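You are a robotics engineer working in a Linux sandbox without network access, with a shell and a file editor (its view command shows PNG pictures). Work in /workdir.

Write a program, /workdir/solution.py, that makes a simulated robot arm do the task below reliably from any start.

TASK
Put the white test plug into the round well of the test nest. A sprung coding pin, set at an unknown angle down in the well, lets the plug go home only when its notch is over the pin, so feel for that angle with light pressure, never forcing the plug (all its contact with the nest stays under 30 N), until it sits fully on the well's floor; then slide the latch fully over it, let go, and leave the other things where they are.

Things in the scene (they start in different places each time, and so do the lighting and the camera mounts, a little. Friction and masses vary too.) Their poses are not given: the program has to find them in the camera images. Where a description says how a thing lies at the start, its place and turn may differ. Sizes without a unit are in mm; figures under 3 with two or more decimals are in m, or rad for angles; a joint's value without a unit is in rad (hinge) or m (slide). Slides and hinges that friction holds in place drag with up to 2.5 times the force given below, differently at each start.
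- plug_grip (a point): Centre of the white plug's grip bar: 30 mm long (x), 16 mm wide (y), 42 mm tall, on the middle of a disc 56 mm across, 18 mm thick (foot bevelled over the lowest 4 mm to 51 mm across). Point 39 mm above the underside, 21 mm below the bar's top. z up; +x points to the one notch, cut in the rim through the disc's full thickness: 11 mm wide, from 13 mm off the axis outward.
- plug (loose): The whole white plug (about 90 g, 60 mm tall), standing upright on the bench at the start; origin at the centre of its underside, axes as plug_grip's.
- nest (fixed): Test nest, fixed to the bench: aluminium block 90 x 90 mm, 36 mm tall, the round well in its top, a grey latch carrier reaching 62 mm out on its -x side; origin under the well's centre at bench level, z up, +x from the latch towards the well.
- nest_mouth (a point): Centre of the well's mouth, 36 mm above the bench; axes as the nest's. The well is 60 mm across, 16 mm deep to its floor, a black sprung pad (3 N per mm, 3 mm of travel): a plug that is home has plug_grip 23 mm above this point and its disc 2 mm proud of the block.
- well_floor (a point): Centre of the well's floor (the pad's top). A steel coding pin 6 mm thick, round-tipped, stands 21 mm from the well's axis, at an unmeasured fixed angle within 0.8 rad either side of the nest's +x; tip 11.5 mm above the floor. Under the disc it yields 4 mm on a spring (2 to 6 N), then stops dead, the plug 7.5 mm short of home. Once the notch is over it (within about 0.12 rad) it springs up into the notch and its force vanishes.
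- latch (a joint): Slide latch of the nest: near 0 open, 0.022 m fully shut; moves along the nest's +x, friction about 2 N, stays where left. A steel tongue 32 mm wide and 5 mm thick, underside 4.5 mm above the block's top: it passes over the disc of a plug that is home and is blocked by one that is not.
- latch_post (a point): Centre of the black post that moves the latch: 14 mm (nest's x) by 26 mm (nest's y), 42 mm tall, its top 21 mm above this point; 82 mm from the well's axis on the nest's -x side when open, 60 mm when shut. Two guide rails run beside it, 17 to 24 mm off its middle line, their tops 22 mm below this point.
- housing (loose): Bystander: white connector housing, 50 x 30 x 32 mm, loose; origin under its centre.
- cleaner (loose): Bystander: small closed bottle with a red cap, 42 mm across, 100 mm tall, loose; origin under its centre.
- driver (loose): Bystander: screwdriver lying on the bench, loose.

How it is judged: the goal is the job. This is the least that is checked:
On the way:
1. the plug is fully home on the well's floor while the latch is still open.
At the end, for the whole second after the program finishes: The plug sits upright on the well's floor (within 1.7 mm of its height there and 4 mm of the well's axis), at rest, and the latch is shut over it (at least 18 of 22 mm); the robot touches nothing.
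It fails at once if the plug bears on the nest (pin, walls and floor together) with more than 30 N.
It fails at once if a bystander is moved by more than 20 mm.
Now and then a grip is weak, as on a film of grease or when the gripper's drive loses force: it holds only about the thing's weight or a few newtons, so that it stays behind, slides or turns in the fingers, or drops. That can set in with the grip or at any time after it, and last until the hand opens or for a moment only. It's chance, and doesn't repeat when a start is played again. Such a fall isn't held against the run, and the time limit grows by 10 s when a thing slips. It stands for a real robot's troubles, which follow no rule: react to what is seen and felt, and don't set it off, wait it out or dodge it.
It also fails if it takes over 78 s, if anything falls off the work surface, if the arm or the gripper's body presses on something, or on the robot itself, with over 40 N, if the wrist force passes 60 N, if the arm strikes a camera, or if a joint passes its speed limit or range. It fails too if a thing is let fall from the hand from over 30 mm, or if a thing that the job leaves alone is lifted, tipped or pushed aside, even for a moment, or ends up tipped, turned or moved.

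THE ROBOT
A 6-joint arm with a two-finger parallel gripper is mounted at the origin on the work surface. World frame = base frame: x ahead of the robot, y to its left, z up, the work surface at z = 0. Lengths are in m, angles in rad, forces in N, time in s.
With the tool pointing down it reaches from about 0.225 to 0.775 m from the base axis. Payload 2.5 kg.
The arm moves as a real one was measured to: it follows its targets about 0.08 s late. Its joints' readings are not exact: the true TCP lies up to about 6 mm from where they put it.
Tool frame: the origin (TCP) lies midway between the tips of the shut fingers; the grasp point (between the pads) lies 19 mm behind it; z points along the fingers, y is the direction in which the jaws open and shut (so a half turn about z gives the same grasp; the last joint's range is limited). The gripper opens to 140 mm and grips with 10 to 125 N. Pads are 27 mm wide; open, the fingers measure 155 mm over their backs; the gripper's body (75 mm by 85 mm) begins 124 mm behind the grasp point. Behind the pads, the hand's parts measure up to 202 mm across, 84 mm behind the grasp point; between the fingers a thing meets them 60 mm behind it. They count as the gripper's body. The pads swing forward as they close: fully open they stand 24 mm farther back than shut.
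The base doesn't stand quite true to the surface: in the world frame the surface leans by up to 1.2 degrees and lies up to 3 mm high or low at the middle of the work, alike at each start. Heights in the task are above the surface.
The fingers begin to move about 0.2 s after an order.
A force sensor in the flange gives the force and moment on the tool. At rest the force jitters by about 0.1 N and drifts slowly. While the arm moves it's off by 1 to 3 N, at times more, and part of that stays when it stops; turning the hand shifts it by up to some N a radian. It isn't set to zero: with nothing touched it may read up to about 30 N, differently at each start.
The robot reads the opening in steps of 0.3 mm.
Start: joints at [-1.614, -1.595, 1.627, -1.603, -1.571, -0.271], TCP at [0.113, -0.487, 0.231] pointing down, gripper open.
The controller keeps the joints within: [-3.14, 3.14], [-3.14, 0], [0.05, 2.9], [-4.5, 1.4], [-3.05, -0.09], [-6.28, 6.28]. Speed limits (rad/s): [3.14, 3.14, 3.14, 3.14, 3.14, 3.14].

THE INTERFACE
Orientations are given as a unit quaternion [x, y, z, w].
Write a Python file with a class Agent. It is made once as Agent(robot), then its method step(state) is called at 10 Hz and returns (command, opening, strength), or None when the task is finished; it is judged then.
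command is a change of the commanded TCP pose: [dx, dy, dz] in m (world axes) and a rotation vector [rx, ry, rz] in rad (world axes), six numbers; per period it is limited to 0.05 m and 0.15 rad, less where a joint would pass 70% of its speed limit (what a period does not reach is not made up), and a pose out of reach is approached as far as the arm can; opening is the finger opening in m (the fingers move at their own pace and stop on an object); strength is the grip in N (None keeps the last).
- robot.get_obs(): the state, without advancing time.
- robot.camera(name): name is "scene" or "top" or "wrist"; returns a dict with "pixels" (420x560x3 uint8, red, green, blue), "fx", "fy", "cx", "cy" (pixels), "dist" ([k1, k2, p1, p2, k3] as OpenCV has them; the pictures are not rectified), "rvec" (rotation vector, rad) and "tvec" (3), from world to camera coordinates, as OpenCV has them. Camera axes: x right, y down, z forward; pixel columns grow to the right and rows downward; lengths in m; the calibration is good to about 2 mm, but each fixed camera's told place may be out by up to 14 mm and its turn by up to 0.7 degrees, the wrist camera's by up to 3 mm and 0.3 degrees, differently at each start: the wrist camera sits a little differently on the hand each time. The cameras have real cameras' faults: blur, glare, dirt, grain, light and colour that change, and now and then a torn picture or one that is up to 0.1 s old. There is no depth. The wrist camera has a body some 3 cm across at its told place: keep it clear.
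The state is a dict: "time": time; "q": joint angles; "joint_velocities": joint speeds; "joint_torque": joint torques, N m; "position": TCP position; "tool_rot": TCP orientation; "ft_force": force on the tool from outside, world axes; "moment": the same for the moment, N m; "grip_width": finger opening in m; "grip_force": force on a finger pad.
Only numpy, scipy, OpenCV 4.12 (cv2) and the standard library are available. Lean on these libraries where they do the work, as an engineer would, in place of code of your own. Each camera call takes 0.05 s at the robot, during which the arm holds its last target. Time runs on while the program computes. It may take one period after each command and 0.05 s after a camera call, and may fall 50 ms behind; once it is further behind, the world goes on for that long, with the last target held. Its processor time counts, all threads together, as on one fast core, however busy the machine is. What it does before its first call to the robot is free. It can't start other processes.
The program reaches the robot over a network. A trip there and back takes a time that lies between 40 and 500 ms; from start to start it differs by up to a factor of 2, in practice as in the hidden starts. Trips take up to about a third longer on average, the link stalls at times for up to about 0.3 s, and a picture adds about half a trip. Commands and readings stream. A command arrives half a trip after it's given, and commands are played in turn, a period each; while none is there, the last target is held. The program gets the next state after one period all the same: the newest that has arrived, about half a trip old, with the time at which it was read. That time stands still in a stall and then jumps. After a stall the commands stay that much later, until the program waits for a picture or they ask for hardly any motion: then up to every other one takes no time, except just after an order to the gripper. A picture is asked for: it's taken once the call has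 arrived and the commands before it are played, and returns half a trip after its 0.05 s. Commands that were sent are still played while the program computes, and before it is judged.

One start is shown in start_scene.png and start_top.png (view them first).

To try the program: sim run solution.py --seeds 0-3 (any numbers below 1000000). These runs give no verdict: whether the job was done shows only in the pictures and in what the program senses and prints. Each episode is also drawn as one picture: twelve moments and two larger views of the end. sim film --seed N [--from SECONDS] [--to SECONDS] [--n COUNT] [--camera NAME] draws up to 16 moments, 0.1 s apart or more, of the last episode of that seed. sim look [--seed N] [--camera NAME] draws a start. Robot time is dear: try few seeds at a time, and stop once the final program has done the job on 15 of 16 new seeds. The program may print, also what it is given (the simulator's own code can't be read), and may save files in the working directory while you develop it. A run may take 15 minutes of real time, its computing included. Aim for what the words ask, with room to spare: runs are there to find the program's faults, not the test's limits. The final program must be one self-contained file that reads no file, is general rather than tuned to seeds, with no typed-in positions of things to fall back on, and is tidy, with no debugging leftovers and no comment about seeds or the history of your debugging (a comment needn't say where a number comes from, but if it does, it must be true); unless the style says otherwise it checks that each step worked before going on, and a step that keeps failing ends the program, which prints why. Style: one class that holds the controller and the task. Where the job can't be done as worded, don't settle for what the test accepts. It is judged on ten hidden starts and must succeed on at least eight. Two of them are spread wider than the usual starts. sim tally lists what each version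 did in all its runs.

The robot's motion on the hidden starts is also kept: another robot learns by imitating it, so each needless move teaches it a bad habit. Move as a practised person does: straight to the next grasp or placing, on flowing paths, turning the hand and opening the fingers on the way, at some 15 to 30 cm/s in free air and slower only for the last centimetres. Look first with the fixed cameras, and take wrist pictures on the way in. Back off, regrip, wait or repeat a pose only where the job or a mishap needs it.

View /workdir/start_scene.png

View /workdir/start_top.png

```bash
cd /workdir; ls -la; sim --help; sim run --help; sim look --help; sim film --help; nproc; python3 -V
```

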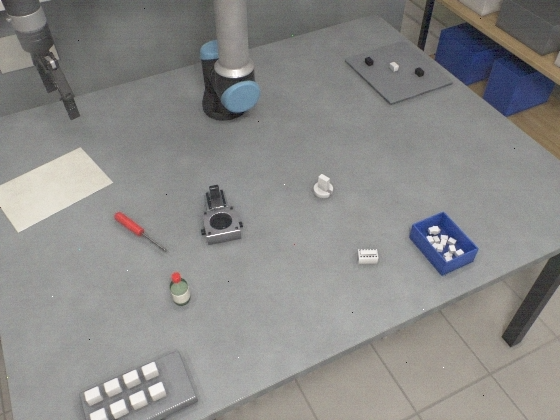

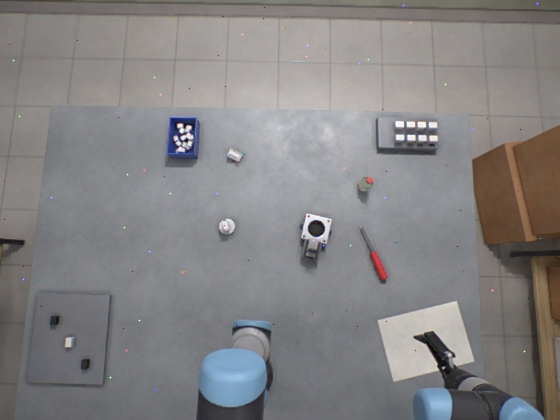

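```text
total 616
drwxr-xr-x  3 agent agent   4096 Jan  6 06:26 .
drwxr-xr-x 23 root  root    4096 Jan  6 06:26 ..
drwxr-xr-x  2 agent agent   4096 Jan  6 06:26 pics
-rw-r--r--  1 agent agent 355837 Jan  1  1970 start_scene.png
-rw-r--r--  1 agent agent 258860 Jan  1  1970 start_top.png
usage: sim [-h] {run,look,film,tally} ...

positional arguments:
  {run,look,film,tally}

options:
  -h, --help            show this help message and exit
usage: sim run [-h] [--seeds SEEDS] [--film] program

positional arguments:
  program

options:
  -h, --help     show this help message and exit
  --seeds SEEDS
  --film
usage: sim look [-h] [--seed SEED] [--camera CAMERA]

options:
  -h, --help       show this help message and exit
  --seed SEED
  --camera CAMERA
usage: sim film [-h] [--seed SEED] [--from START] [--to STOP] [--n N]
                [--camera CAMERA]

options:
  -h, --help       show this help message and exit
  --seed SEED
  --from START
  --to STOP
  --n N
  --camera CAMERA
4
Python 3.13.15
```

```bash
cd /workdir; mkdir -p d; cat > probe0.py <<'E'
import numpy as np, pickle, time, os
class Agent:
    def __init__(s, robot):
        s.r=robot; s.n=0
    def step(s, st):
        out={'st':st}
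        print(st)
        for c in ['top','scene','wrist']:
            t0=s.r.get_obs()['time']
            out[c]=s.r.camera(c)
            print(c,t0,s.r.get_obs()['time'],{k:v for k,v in out[c].items() if k!='pixels'})
        i=0
        while os.path.exists(f'/workdir/d/start{i}.pkl'): i+=1
        pickle.dump(out,open(f'/workdir/d/start{i}.pkl','wb'))
        return None
E
sim run probe0.py --seeds 0-1; ls d pics; python3 -c "import matplotlib; print('mpl')"; python3 -c "import cv2,scipy;print(cv2.__version__,scipy.__version__)"
```

```text
seed 0: ran (1.96 s)
  peaks (forces smoothed over 0.04 s; joint_speed as a share of its limit): {'wrist_N': 0.03, 'joint_speed': 0.0}
  printed:
    {'time': 0.0, 'q': array([-1.614312, -1.594512,  1.627236, -1.603488, -1.5708  , -0.271344]), 'joint_velocities': array([ 3.99129577e-04, -2.51884110e-04, -1.01916342e-03, -1.74786209e-04,
           -8.00026730e-04, -3.02315527e-05]), 'joint_torque': array([ 2.34555714e-01, -2.19803012e+01, -2.37016984e+01, -2.68729663e+00,
            1.76492649e-02,  1.85288557e-02]), 'position': array([ 0.11291697, -0.487074  ,  0.23118574]), 'tool_rot': array([ 7.82899260e-01, -6.22148494e-01, -1.09822473e-05, -1.20007821e-05]), 'ft_force': array([  8.97040722,  16.8856811 , -28.26084102]), 'moment': array([ 0.58444202, -0.03708694,  0.16386815]), 'grip_force': 0.0, 'grip_width': 0.140112}
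    top 0.0 0.1667 {'fx': 344.45250000000004, 'fy': 343.56, 'cx': 272.12375, 'cy': 211.46875, 'dist': array([-0.05142,  0.05377, -0.00019,  0.00067, -0.01749]), 'rvec': array([ 2.12900662, -2.15865581,  0.14078107]), 'tvec': array([-0.07149282,  0.56492271,  1.13200592])}
    scene 0.1667 0.3917 {'fx': 530.5124999999999, 'fy': 530.5124999999999, 'cx': 276.875, 'cy': 214.3125, 'dist': array([0.0227, 0.    , 0.    , 0.    , 0.    ]), 'rvec': array([ 2.09207985,  1.30144713, -0.49195339]), 'tvec': array([-0.18735705, -0.32894374,  1.81283072])}
    wrist 0.3917 0.6083 {'fx': 343.84, 'fy': 342.88625, 'cx': 272.96375, 'cy': 211.69625, 'dist': array([-0.05149,  0.05464, -0.00058,  0.00043, -0.01781]), 'rvec': array([-0.35111445,  3.06953465,  0.37790712]), 'tvec': array([0.01226809, 0.45386201, 0.58231667])}
seed 1: ran (1.8 s)
  peaks (forces smoothed over 0.04 s; joint_speed as a share of its limit): {'wrist_N': 0.03, 'joint_speed': 0.0}
  printed:
    {'time': 0.0, 'q': array([-1.6143  , -1.594488,  1.6272  , -1.603512, -1.5708  , -0.271284]), 'joint_velocities': array([-0.00019117,  0.00016424, -0.00089326,  0.00014496,  0.00084259,
            0.00071459]), 'joint_torque': array([  0.24459644, -22.04101739, -23.678782  ,  -2.68042045,
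             0.06881459,   0.0431259 ]), 'position': array([ 0.11292182, -0.48709535,  0.23119428]), 'tool_rot': array([ 7.82884328e-01, -6.22167284e-01, -4.07120811e-07,  2.56524278e-06]), 'ft_force': array([  2.4163579 , -16.35103752,  -7.2942777 ]), 'moment': array([ 0.0389842 , -0.01934776,  0.06381545]), 'grip_force': 0.0, 'grip_width': 0.140112}
    top 0.0 0.125 {'fx': 344.45250000000004, 'fy': 343.56, 'cx': 272.12375, 'cy': 211.46875, 'dist': array([-0.05142,  0.05377, -0.00019,  0.00067, -0.01749]), 'rvec': array([ 2.11213083, -2.15846927,  0.1398682 ]), 'tvec': array([-0.04467814,  0.54918267,  1.14756301])}
    scene 0.125 0.3 {'fx': 530.5124999999999, 'fy': 530.5124999999999, 'cx': 276.875, 'cy': 214.3125, 'dist': array([0.0227, 0.    , 0.    , 0.    , 0.    ]), 'rvec': array([ 2.0873437 ,  1.27202004, -0.49045679]), 'tvec': array([-0.20198432, -0.33687414,  1.79288   ])}
    wrist 0.3 0.4583 {'fx': 343.84, 'fy': 342.88625, 'cx': 272.96375, 'cy': 211.69625, 'dist': array([-0.05149,  0.05464, -0.00058,  0.00043, -0.01781]), 'rvec': array([-0.35111482,  3.06953452,  0.37790716]), 'tvec': array([0.01226891, 0.45386231, 0.58231583])}
2 run
d:
start0.pkl
start1.pkl

pics:
4.12.0 1.16.1
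Traceback (most recent call last):
  File "<string>", line 1, in <module>
    import matplotlib; print('mpl')
    ^^^^^^^^^^^^^^^^^
ModuleNotFoundError: No module named 'matplotlib'
```

```bash
cd /workdir; cat > u.py <<'E'
import numpy as np, cv2, pickle
from scipy.spatial.transform import Rotation as R
np.set_printoptions(precision=4,suppress=True,linewidth=150)
def load(f): return pickle.load(open(f,'rb'))
def save(f,im): cv2.imwrite(f,im[...,::-1] if im.ndim==3 else im)
E
python3 -c "
from u import *
d=load('d/start0.pkl')
for c in ['top','scene','wrist']:
    Rm=R.from_rotvec(d[c]['rvec']).as_matrix(); print(c,-Rm.T@d[c]['tvec']); print(Rm.T)
Rt=R.from_quat(d['st']['tool_rot']).as_matrix(); print(Rt)
print(Rt.T@(-Rm.T@d[c]['tvec']-d['st']['position'])); print(Rt.T@Rm.T)
e=load('d/start1.pkl')
save('a.png',np.vstack([np.hstack([x[c]['pixels'] for c in ['top','scene','wrist']]) for x in (d,e)]))
"; for s in 2 3 4 5; do sim look --seed $s --camera top; done; ls pics
```

View /workdir/a.png

```text
top [ 0.3994 -0.0895  1.1992]
[[-0.0131 -0.99    0.1404]
 [-0.9999  0.0144  0.0087]
 [-0.0107 -0.1403 -0.9901]]
scene [ 1.3892 -0.4943  1.1204]
[[ 0.4454  0.6648 -0.5997]
 [ 0.8953 -0.3233  0.3065]
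 [ 0.0099 -0.6734 -0.7392]]
wrist [ 0.1439 -0.5637  0.4547]
[[-0.9741 -0.2189 -0.056 ]
 [-0.226   0.9451  0.2361]
 [ 0.0012  0.2427 -0.9701]]
[[ 0.2259 -0.9742 -0.    ]
 [-0.9742 -0.2259  0.    ]
 [-0.     -0.     -1.    ]]
[ 0.0816 -0.0129 -0.2236]
[[ 0.0001 -0.9701 -0.2427]
 [ 1.     -0.0002  0.0012]
 [-0.0012 -0.2427  0.9701]]
picture: /workdir/pics/look_1.png
picture: /workdir/pics/look_2.png
picture: /workdir/pics/look_3.png
picture: /workdir/pics/look_4.png
look_1.png
look_2.png
look_3.png
look_4.png
```

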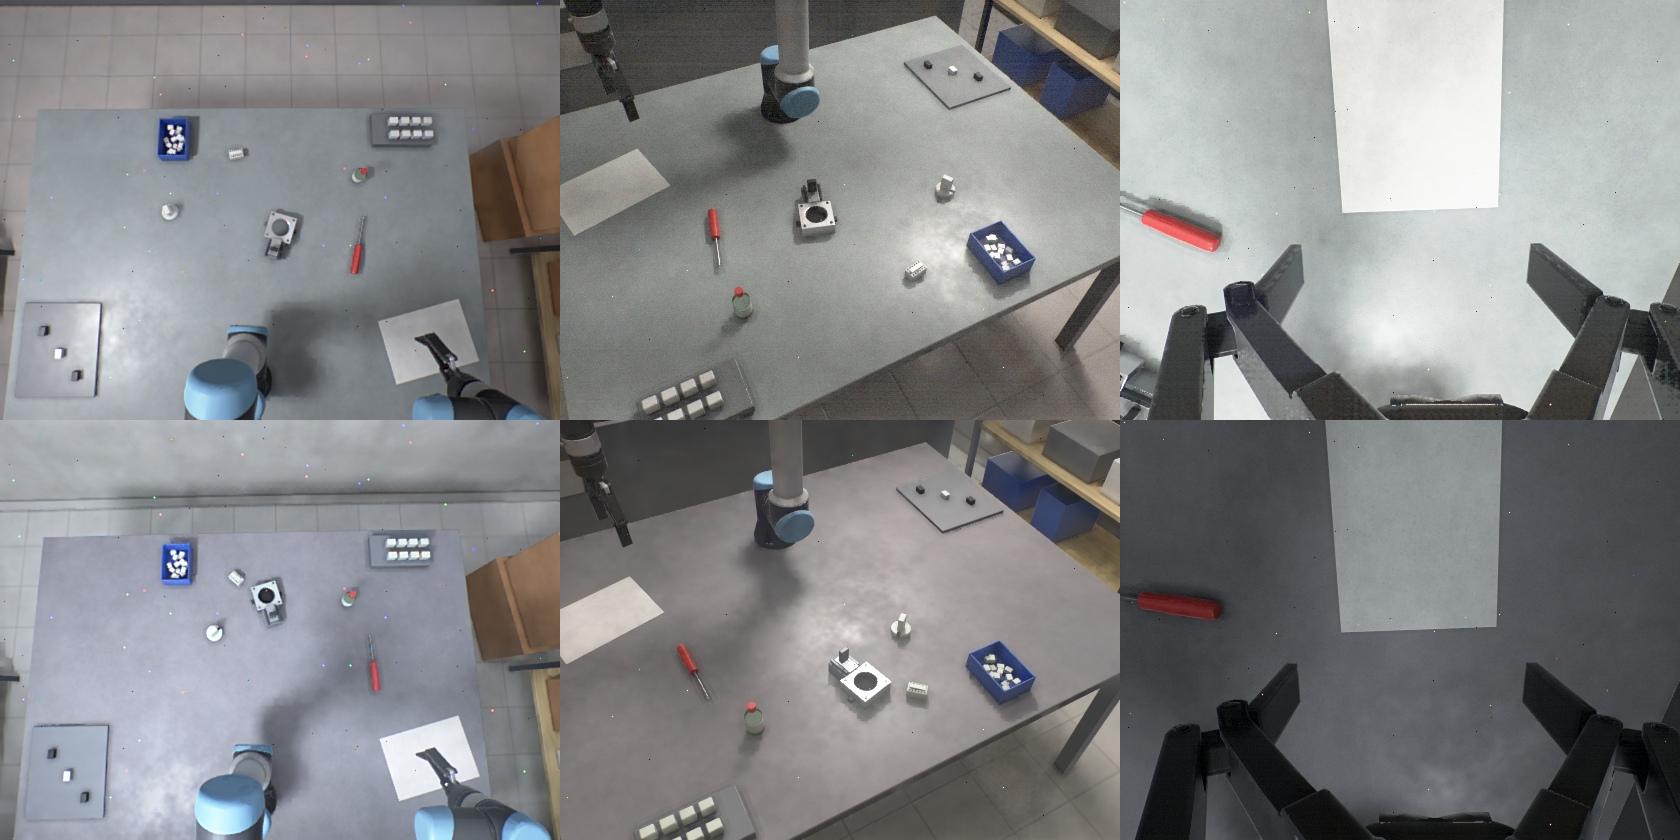

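```bash
cd /workdir; for s in 6 7 8 9 10 11 12 13; do sim look --seed $s --camera top >/dev/null; done; python3 -c "
from u import *
ims=[cv2.imread(f'pics/look_{i}.png') for i in range(1,13)]
print(ims[0].shape)
ims=[cv2.resize(i[80:330,110:450],None,fx=1.4,fy=1.4,interpolation=cv2.INTER_CUBIC) for i in ims]
cv2.imwrite('a.png',np.vstack([np.hstack(ims[i:i+4]) for i in (0,4,8)]))"
```

View /workdir/a.png

```text
(420, 560, 3)
```

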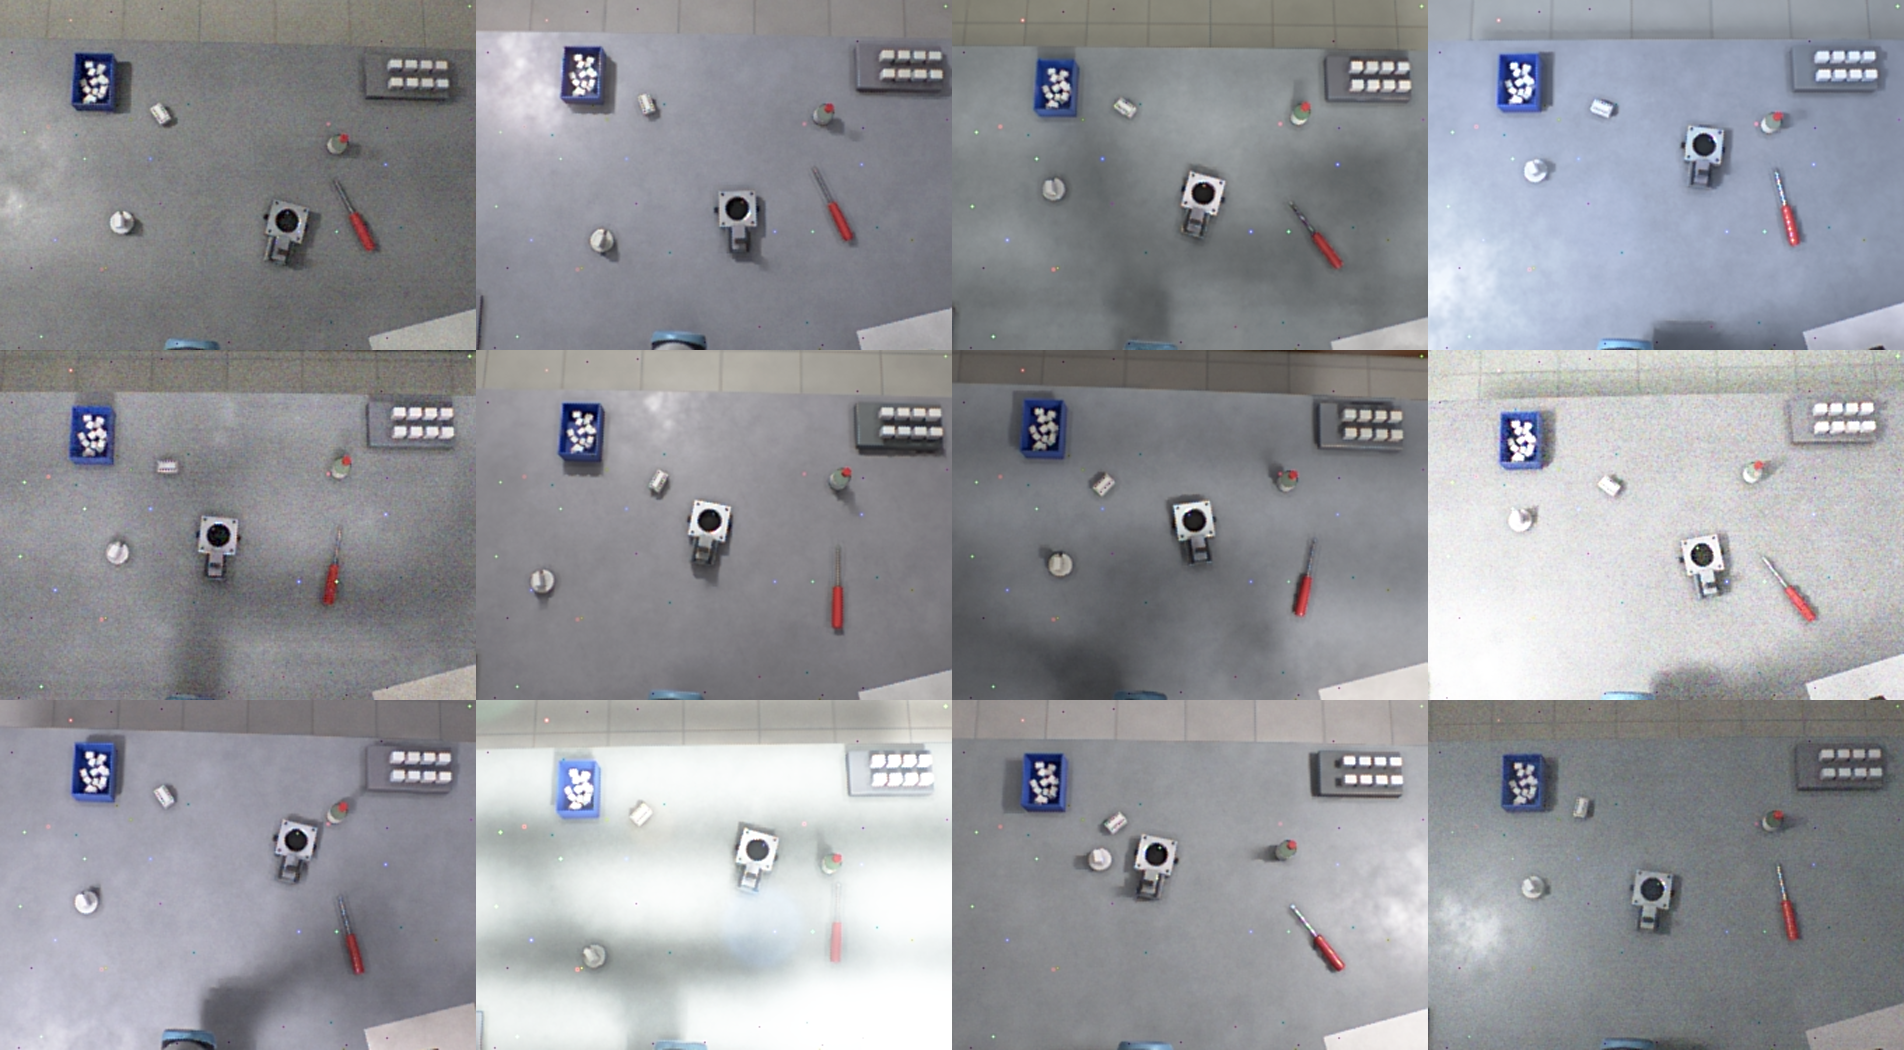

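```bash
cd /workdir; cat >> u.py <<'E'
def K(c): return np.array([[c['fx'],0,c['cx']],[0,c['fy'],c['cy']],[0,0,1]])
def back(c,uv,z):
    Rm=R.from_rotvec(c['rvec']).as_matrix(); o=-Rm.T@c['tvec']
    n=cv2.undistortPoints(np.array([[uv]],float),K(c),c['dist'])[0,0]; d=Rm.T@np.r_[n,1]
    return o+d*(z-o[2])/d[2]
E
python3 -c "
from u import *
d=load('d/start0.pkl'); print(back(d['top'],(170,211),.02),back(d['top'],(282,227),.036),back(d['scene'],(385,192),.018),back(d['scene'],(257,214),.036))
d=load('d/start1.pkl'); print(back(d['top'],(214,213),.02),back(d['top'],(266,175),.036),back(d['scene'],(341,210),.018),back(d['scene'],(306,261),.036))
c=d['top']
for p in [(175,143),(400,130),(60,350),(430,340),(235,157),(348,178)]: print(back(c,p,0))
"
cat > probe1.py <<'E'
import numpy as np, pickle, time, os
from scipy.spatial.transform import Rotation as R
def down(y): return R.from_euler('z',y)*R.from_euler('x',np.pi)
class Agent:
    def __init__(s, robot):
        s.r=robot; s.g=None; s.log=[]; s.pics=[]; s.op=.14; s.f=40
    def step(s, st):
        s.st=st
        if s.g is None:
            s.p=st['position'].copy(); s.R=R.from_quat(st['tool_rot']); s.g=s.run()
        c=next(s.g,None)
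        s.log.append((st,s.p.copy()))
        if c is None:
            pickle.dump((s.log,s.pics),open('/workdir/d/p1.pkl','wb')); return None
        return c,s.op,s.f
    def go(s,p,y,T):
        p0=s.p.copy(); R0=s.R; w=(down(y)*R0.inv()).as_rotvec(); n=int(T*10); a0=0
        for i in range(1,n+1):
            t=i/n; a=t*t*(3-2*t); d=(np.array(p)-p0)*(a-a0); s.p=s.p+d; s.R=R.from_rotvec(w*(a-a0))*s.R
            yield np.r_[d,w*(a-a0)]; a0=a
    def pic(s):
        s.pics.append((s.r.camera('wrist'),s.r.get_obs(),s.p.copy()))
    def run(s):
        for p,T in [((.43,-.10,.12),2.5),((.47,0.0,.10),1.),((.50,.22,.13),1.5),((.50,.22,.07),1.)]:
            yield from s.go(p,0,T); s.pic(); s.pic()
            s.op=.06
E
sim run probe1.py --seeds 0; python3 -c "
from u import *
log,pics=load('d/p1.pkl')
for st,p in log[::3]: print(round(st['time'],2),p,st['position'],st['ft_force'],round(st['grip_width'],4))
for c,o,p in pics:
    Rm=R.from_rotvec(c['rvec']).as_matrix(); print(-Rm.T@c['tvec']-p,o['position']-p,o['time'])
ims=[c['pixels'] for c,_,_ in pics[1::2]]
save('a.png',cv2.resize(np.vstack([np.hstack(ims[:2]),np.hstack(ims[2:])]),None,fx=1.6,fy=1.6,interpolation=cv2.INTER_CUBIC))"
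```

View /workdir/a.png

```text
[0.5735 0.2769 0.02  ] [ 0.5106 -0.112   0.036 ] [0.5543 0.287  0.018 ] [ 0.4845 -0.0935  0.036 ]
[0.5504 0.1488 0.02  ] [ 0.6794 -0.0376  0.036 ] [0.5826 0.1236 0.018 ] [ 0.7062 -0.0595  0.036 ]
[0.8209 0.3005 0.    ]
[ 0.8487 -0.535   0.    ]
[0.0856 0.6877 0.    ]
[ 0.1005 -0.5814  0.    ]
[0.76   0.0763 0.    ]
[ 0.6704 -0.3325  0.    ]
seed 0: ran (9.12 s)
  peaks (forces smoothed over 0.04 s; joint_speed as a share of its limit): {'wrist_N': 1.05, 'joint_speed': 0.24}
seed 0 drawn, picture: /workdir/pics/film_3_0.png
1 run
0.0 [ 0.1144 -0.4853  0.2307] [ 0.1129 -0.4871  0.2312] [  8.9704  16.8857 -28.2608] 0.1401
0.24 [ 0.1347 -0.4605  0.2236] [ 0.1148 -0.4848  0.2304] [  7.6767  16.4968 -28.8019] 0.1401
0.55 [ 0.1736 -0.413   0.2099] [ 0.1333 -0.4623  0.224 ] [  7.3812  16.8387 -29.6762] 0.1401
0.83 [ 0.2245 -0.3508  0.192 ] [ 0.1689 -0.4191  0.2117] [  4.8887  15.9468 -27.4921] 0.1401
1.14 [ 0.281  -0.2819  0.1723] [ 0.2203 -0.3565  0.1937] [  6.0814  17.3456 -28.2315] 0.1401
1.45 [ 0.3363 -0.2144  0.1529] [ 0.278  -0.2861  0.1734] [  4.3712  14.6194 -28.8584] 0.1401
1.75 [ 0.384  -0.1562  0.1361] [ 0.3334 -0.2184  0.154 ] [  3.2785  17.0275 -29.4598] 0.1401
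2.04 [ 0.4174 -0.1154  0.1244] [ 0.3803 -0.161   0.1375] [  4.4549  15.4503 -29.1143] 0.1401
2.34 [ 0.43 -0.1   0.12] [ 0.415  -0.1184  0.1253] [  3.5631  15.2289 -29.2346] 0.1401
3.11 [ 0.4386 -0.0784  0.1157] [ 0.4302 -0.0995  0.1199] [  2.7532  13.653  -28.7547] 0.1401
3.42 [ 0.4559 -0.0352  0.107 ] [ 0.4397 -0.0761  0.1152] [  1.266   12.7999 -28.4246] 0.0948
3.72 [ 0.4689 -0.0028  0.1006] [ 0.4565 -0.0339  0.1068] [  1.9527  12.8819 -29.098 ] 0.06
4.47 [0.4715 0.0107 0.1015] [ 0.47 -0.    0.1 ] [  2.5272  13.6873 -28.9496] 0.06
4.77 [0.4778 0.057  0.1078] [0.4718 0.013  0.1018] [  1.3771  11.8342 -28.5515] 0.06
5.07 [0.4865 0.121  0.1165] [0.4784 0.0604 0.1083] [  2.5629  12.2864 -30.1236] 0.06
5.36 [0.4947 0.1814 0.1247] [0.4867 0.1208 0.1165] [  2.4375  13.6194 -27.8848] 0.06
5.66 [0.4996 0.2172 0.1296] [0.4948 0.1809 0.1247] [  3.2219  13.9656 -28.1001] 0.06
6.42 [0.5    0.22   0.1238] [0.5  0.22 0.13] [  2.554   14.1075 -29.4263] 0.06
6.72 [0.5  0.22 0.1 ] [0.5001 0.22   0.1235] [  2.7897  13.6059 -27.6179] 0.06
7.03 [0.5    0.22   0.0762] [0.5001 0.22   0.0993] [  2.6429  12.8475 -28.6966] 0.06
7.33 [0.5  0.22 0.07] [0.4999 0.22   0.0761] [  2.8566  13.5841 -28.8043] 0.06
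[0.0803 0.0108 0.224 ] [-0.0001 -0.0001  0.    ] 2.7
[0.0816 0.0129 0.2235] [-0. -0. -0.] 2.9083
[0.0806 0.0105 0.2241] [-0.0001 -0.0001  0.    ] 4.15
[0.0816 0.0129 0.2235] [-0. -0.  0.] 4.35
[0.0812 0.0105 0.2233] [-0.     -0.0002 -0.    ] 6.0833
[0.0816 0.0129 0.2235] [-0. -0. -0.] 6.3167
[0.0816 0.0129 0.2249] [-0.0001 -0.     -0.    ] 7.5583
[0.0816 0.0129 0.2235] [-0. -0. -0.] 7.7667
```

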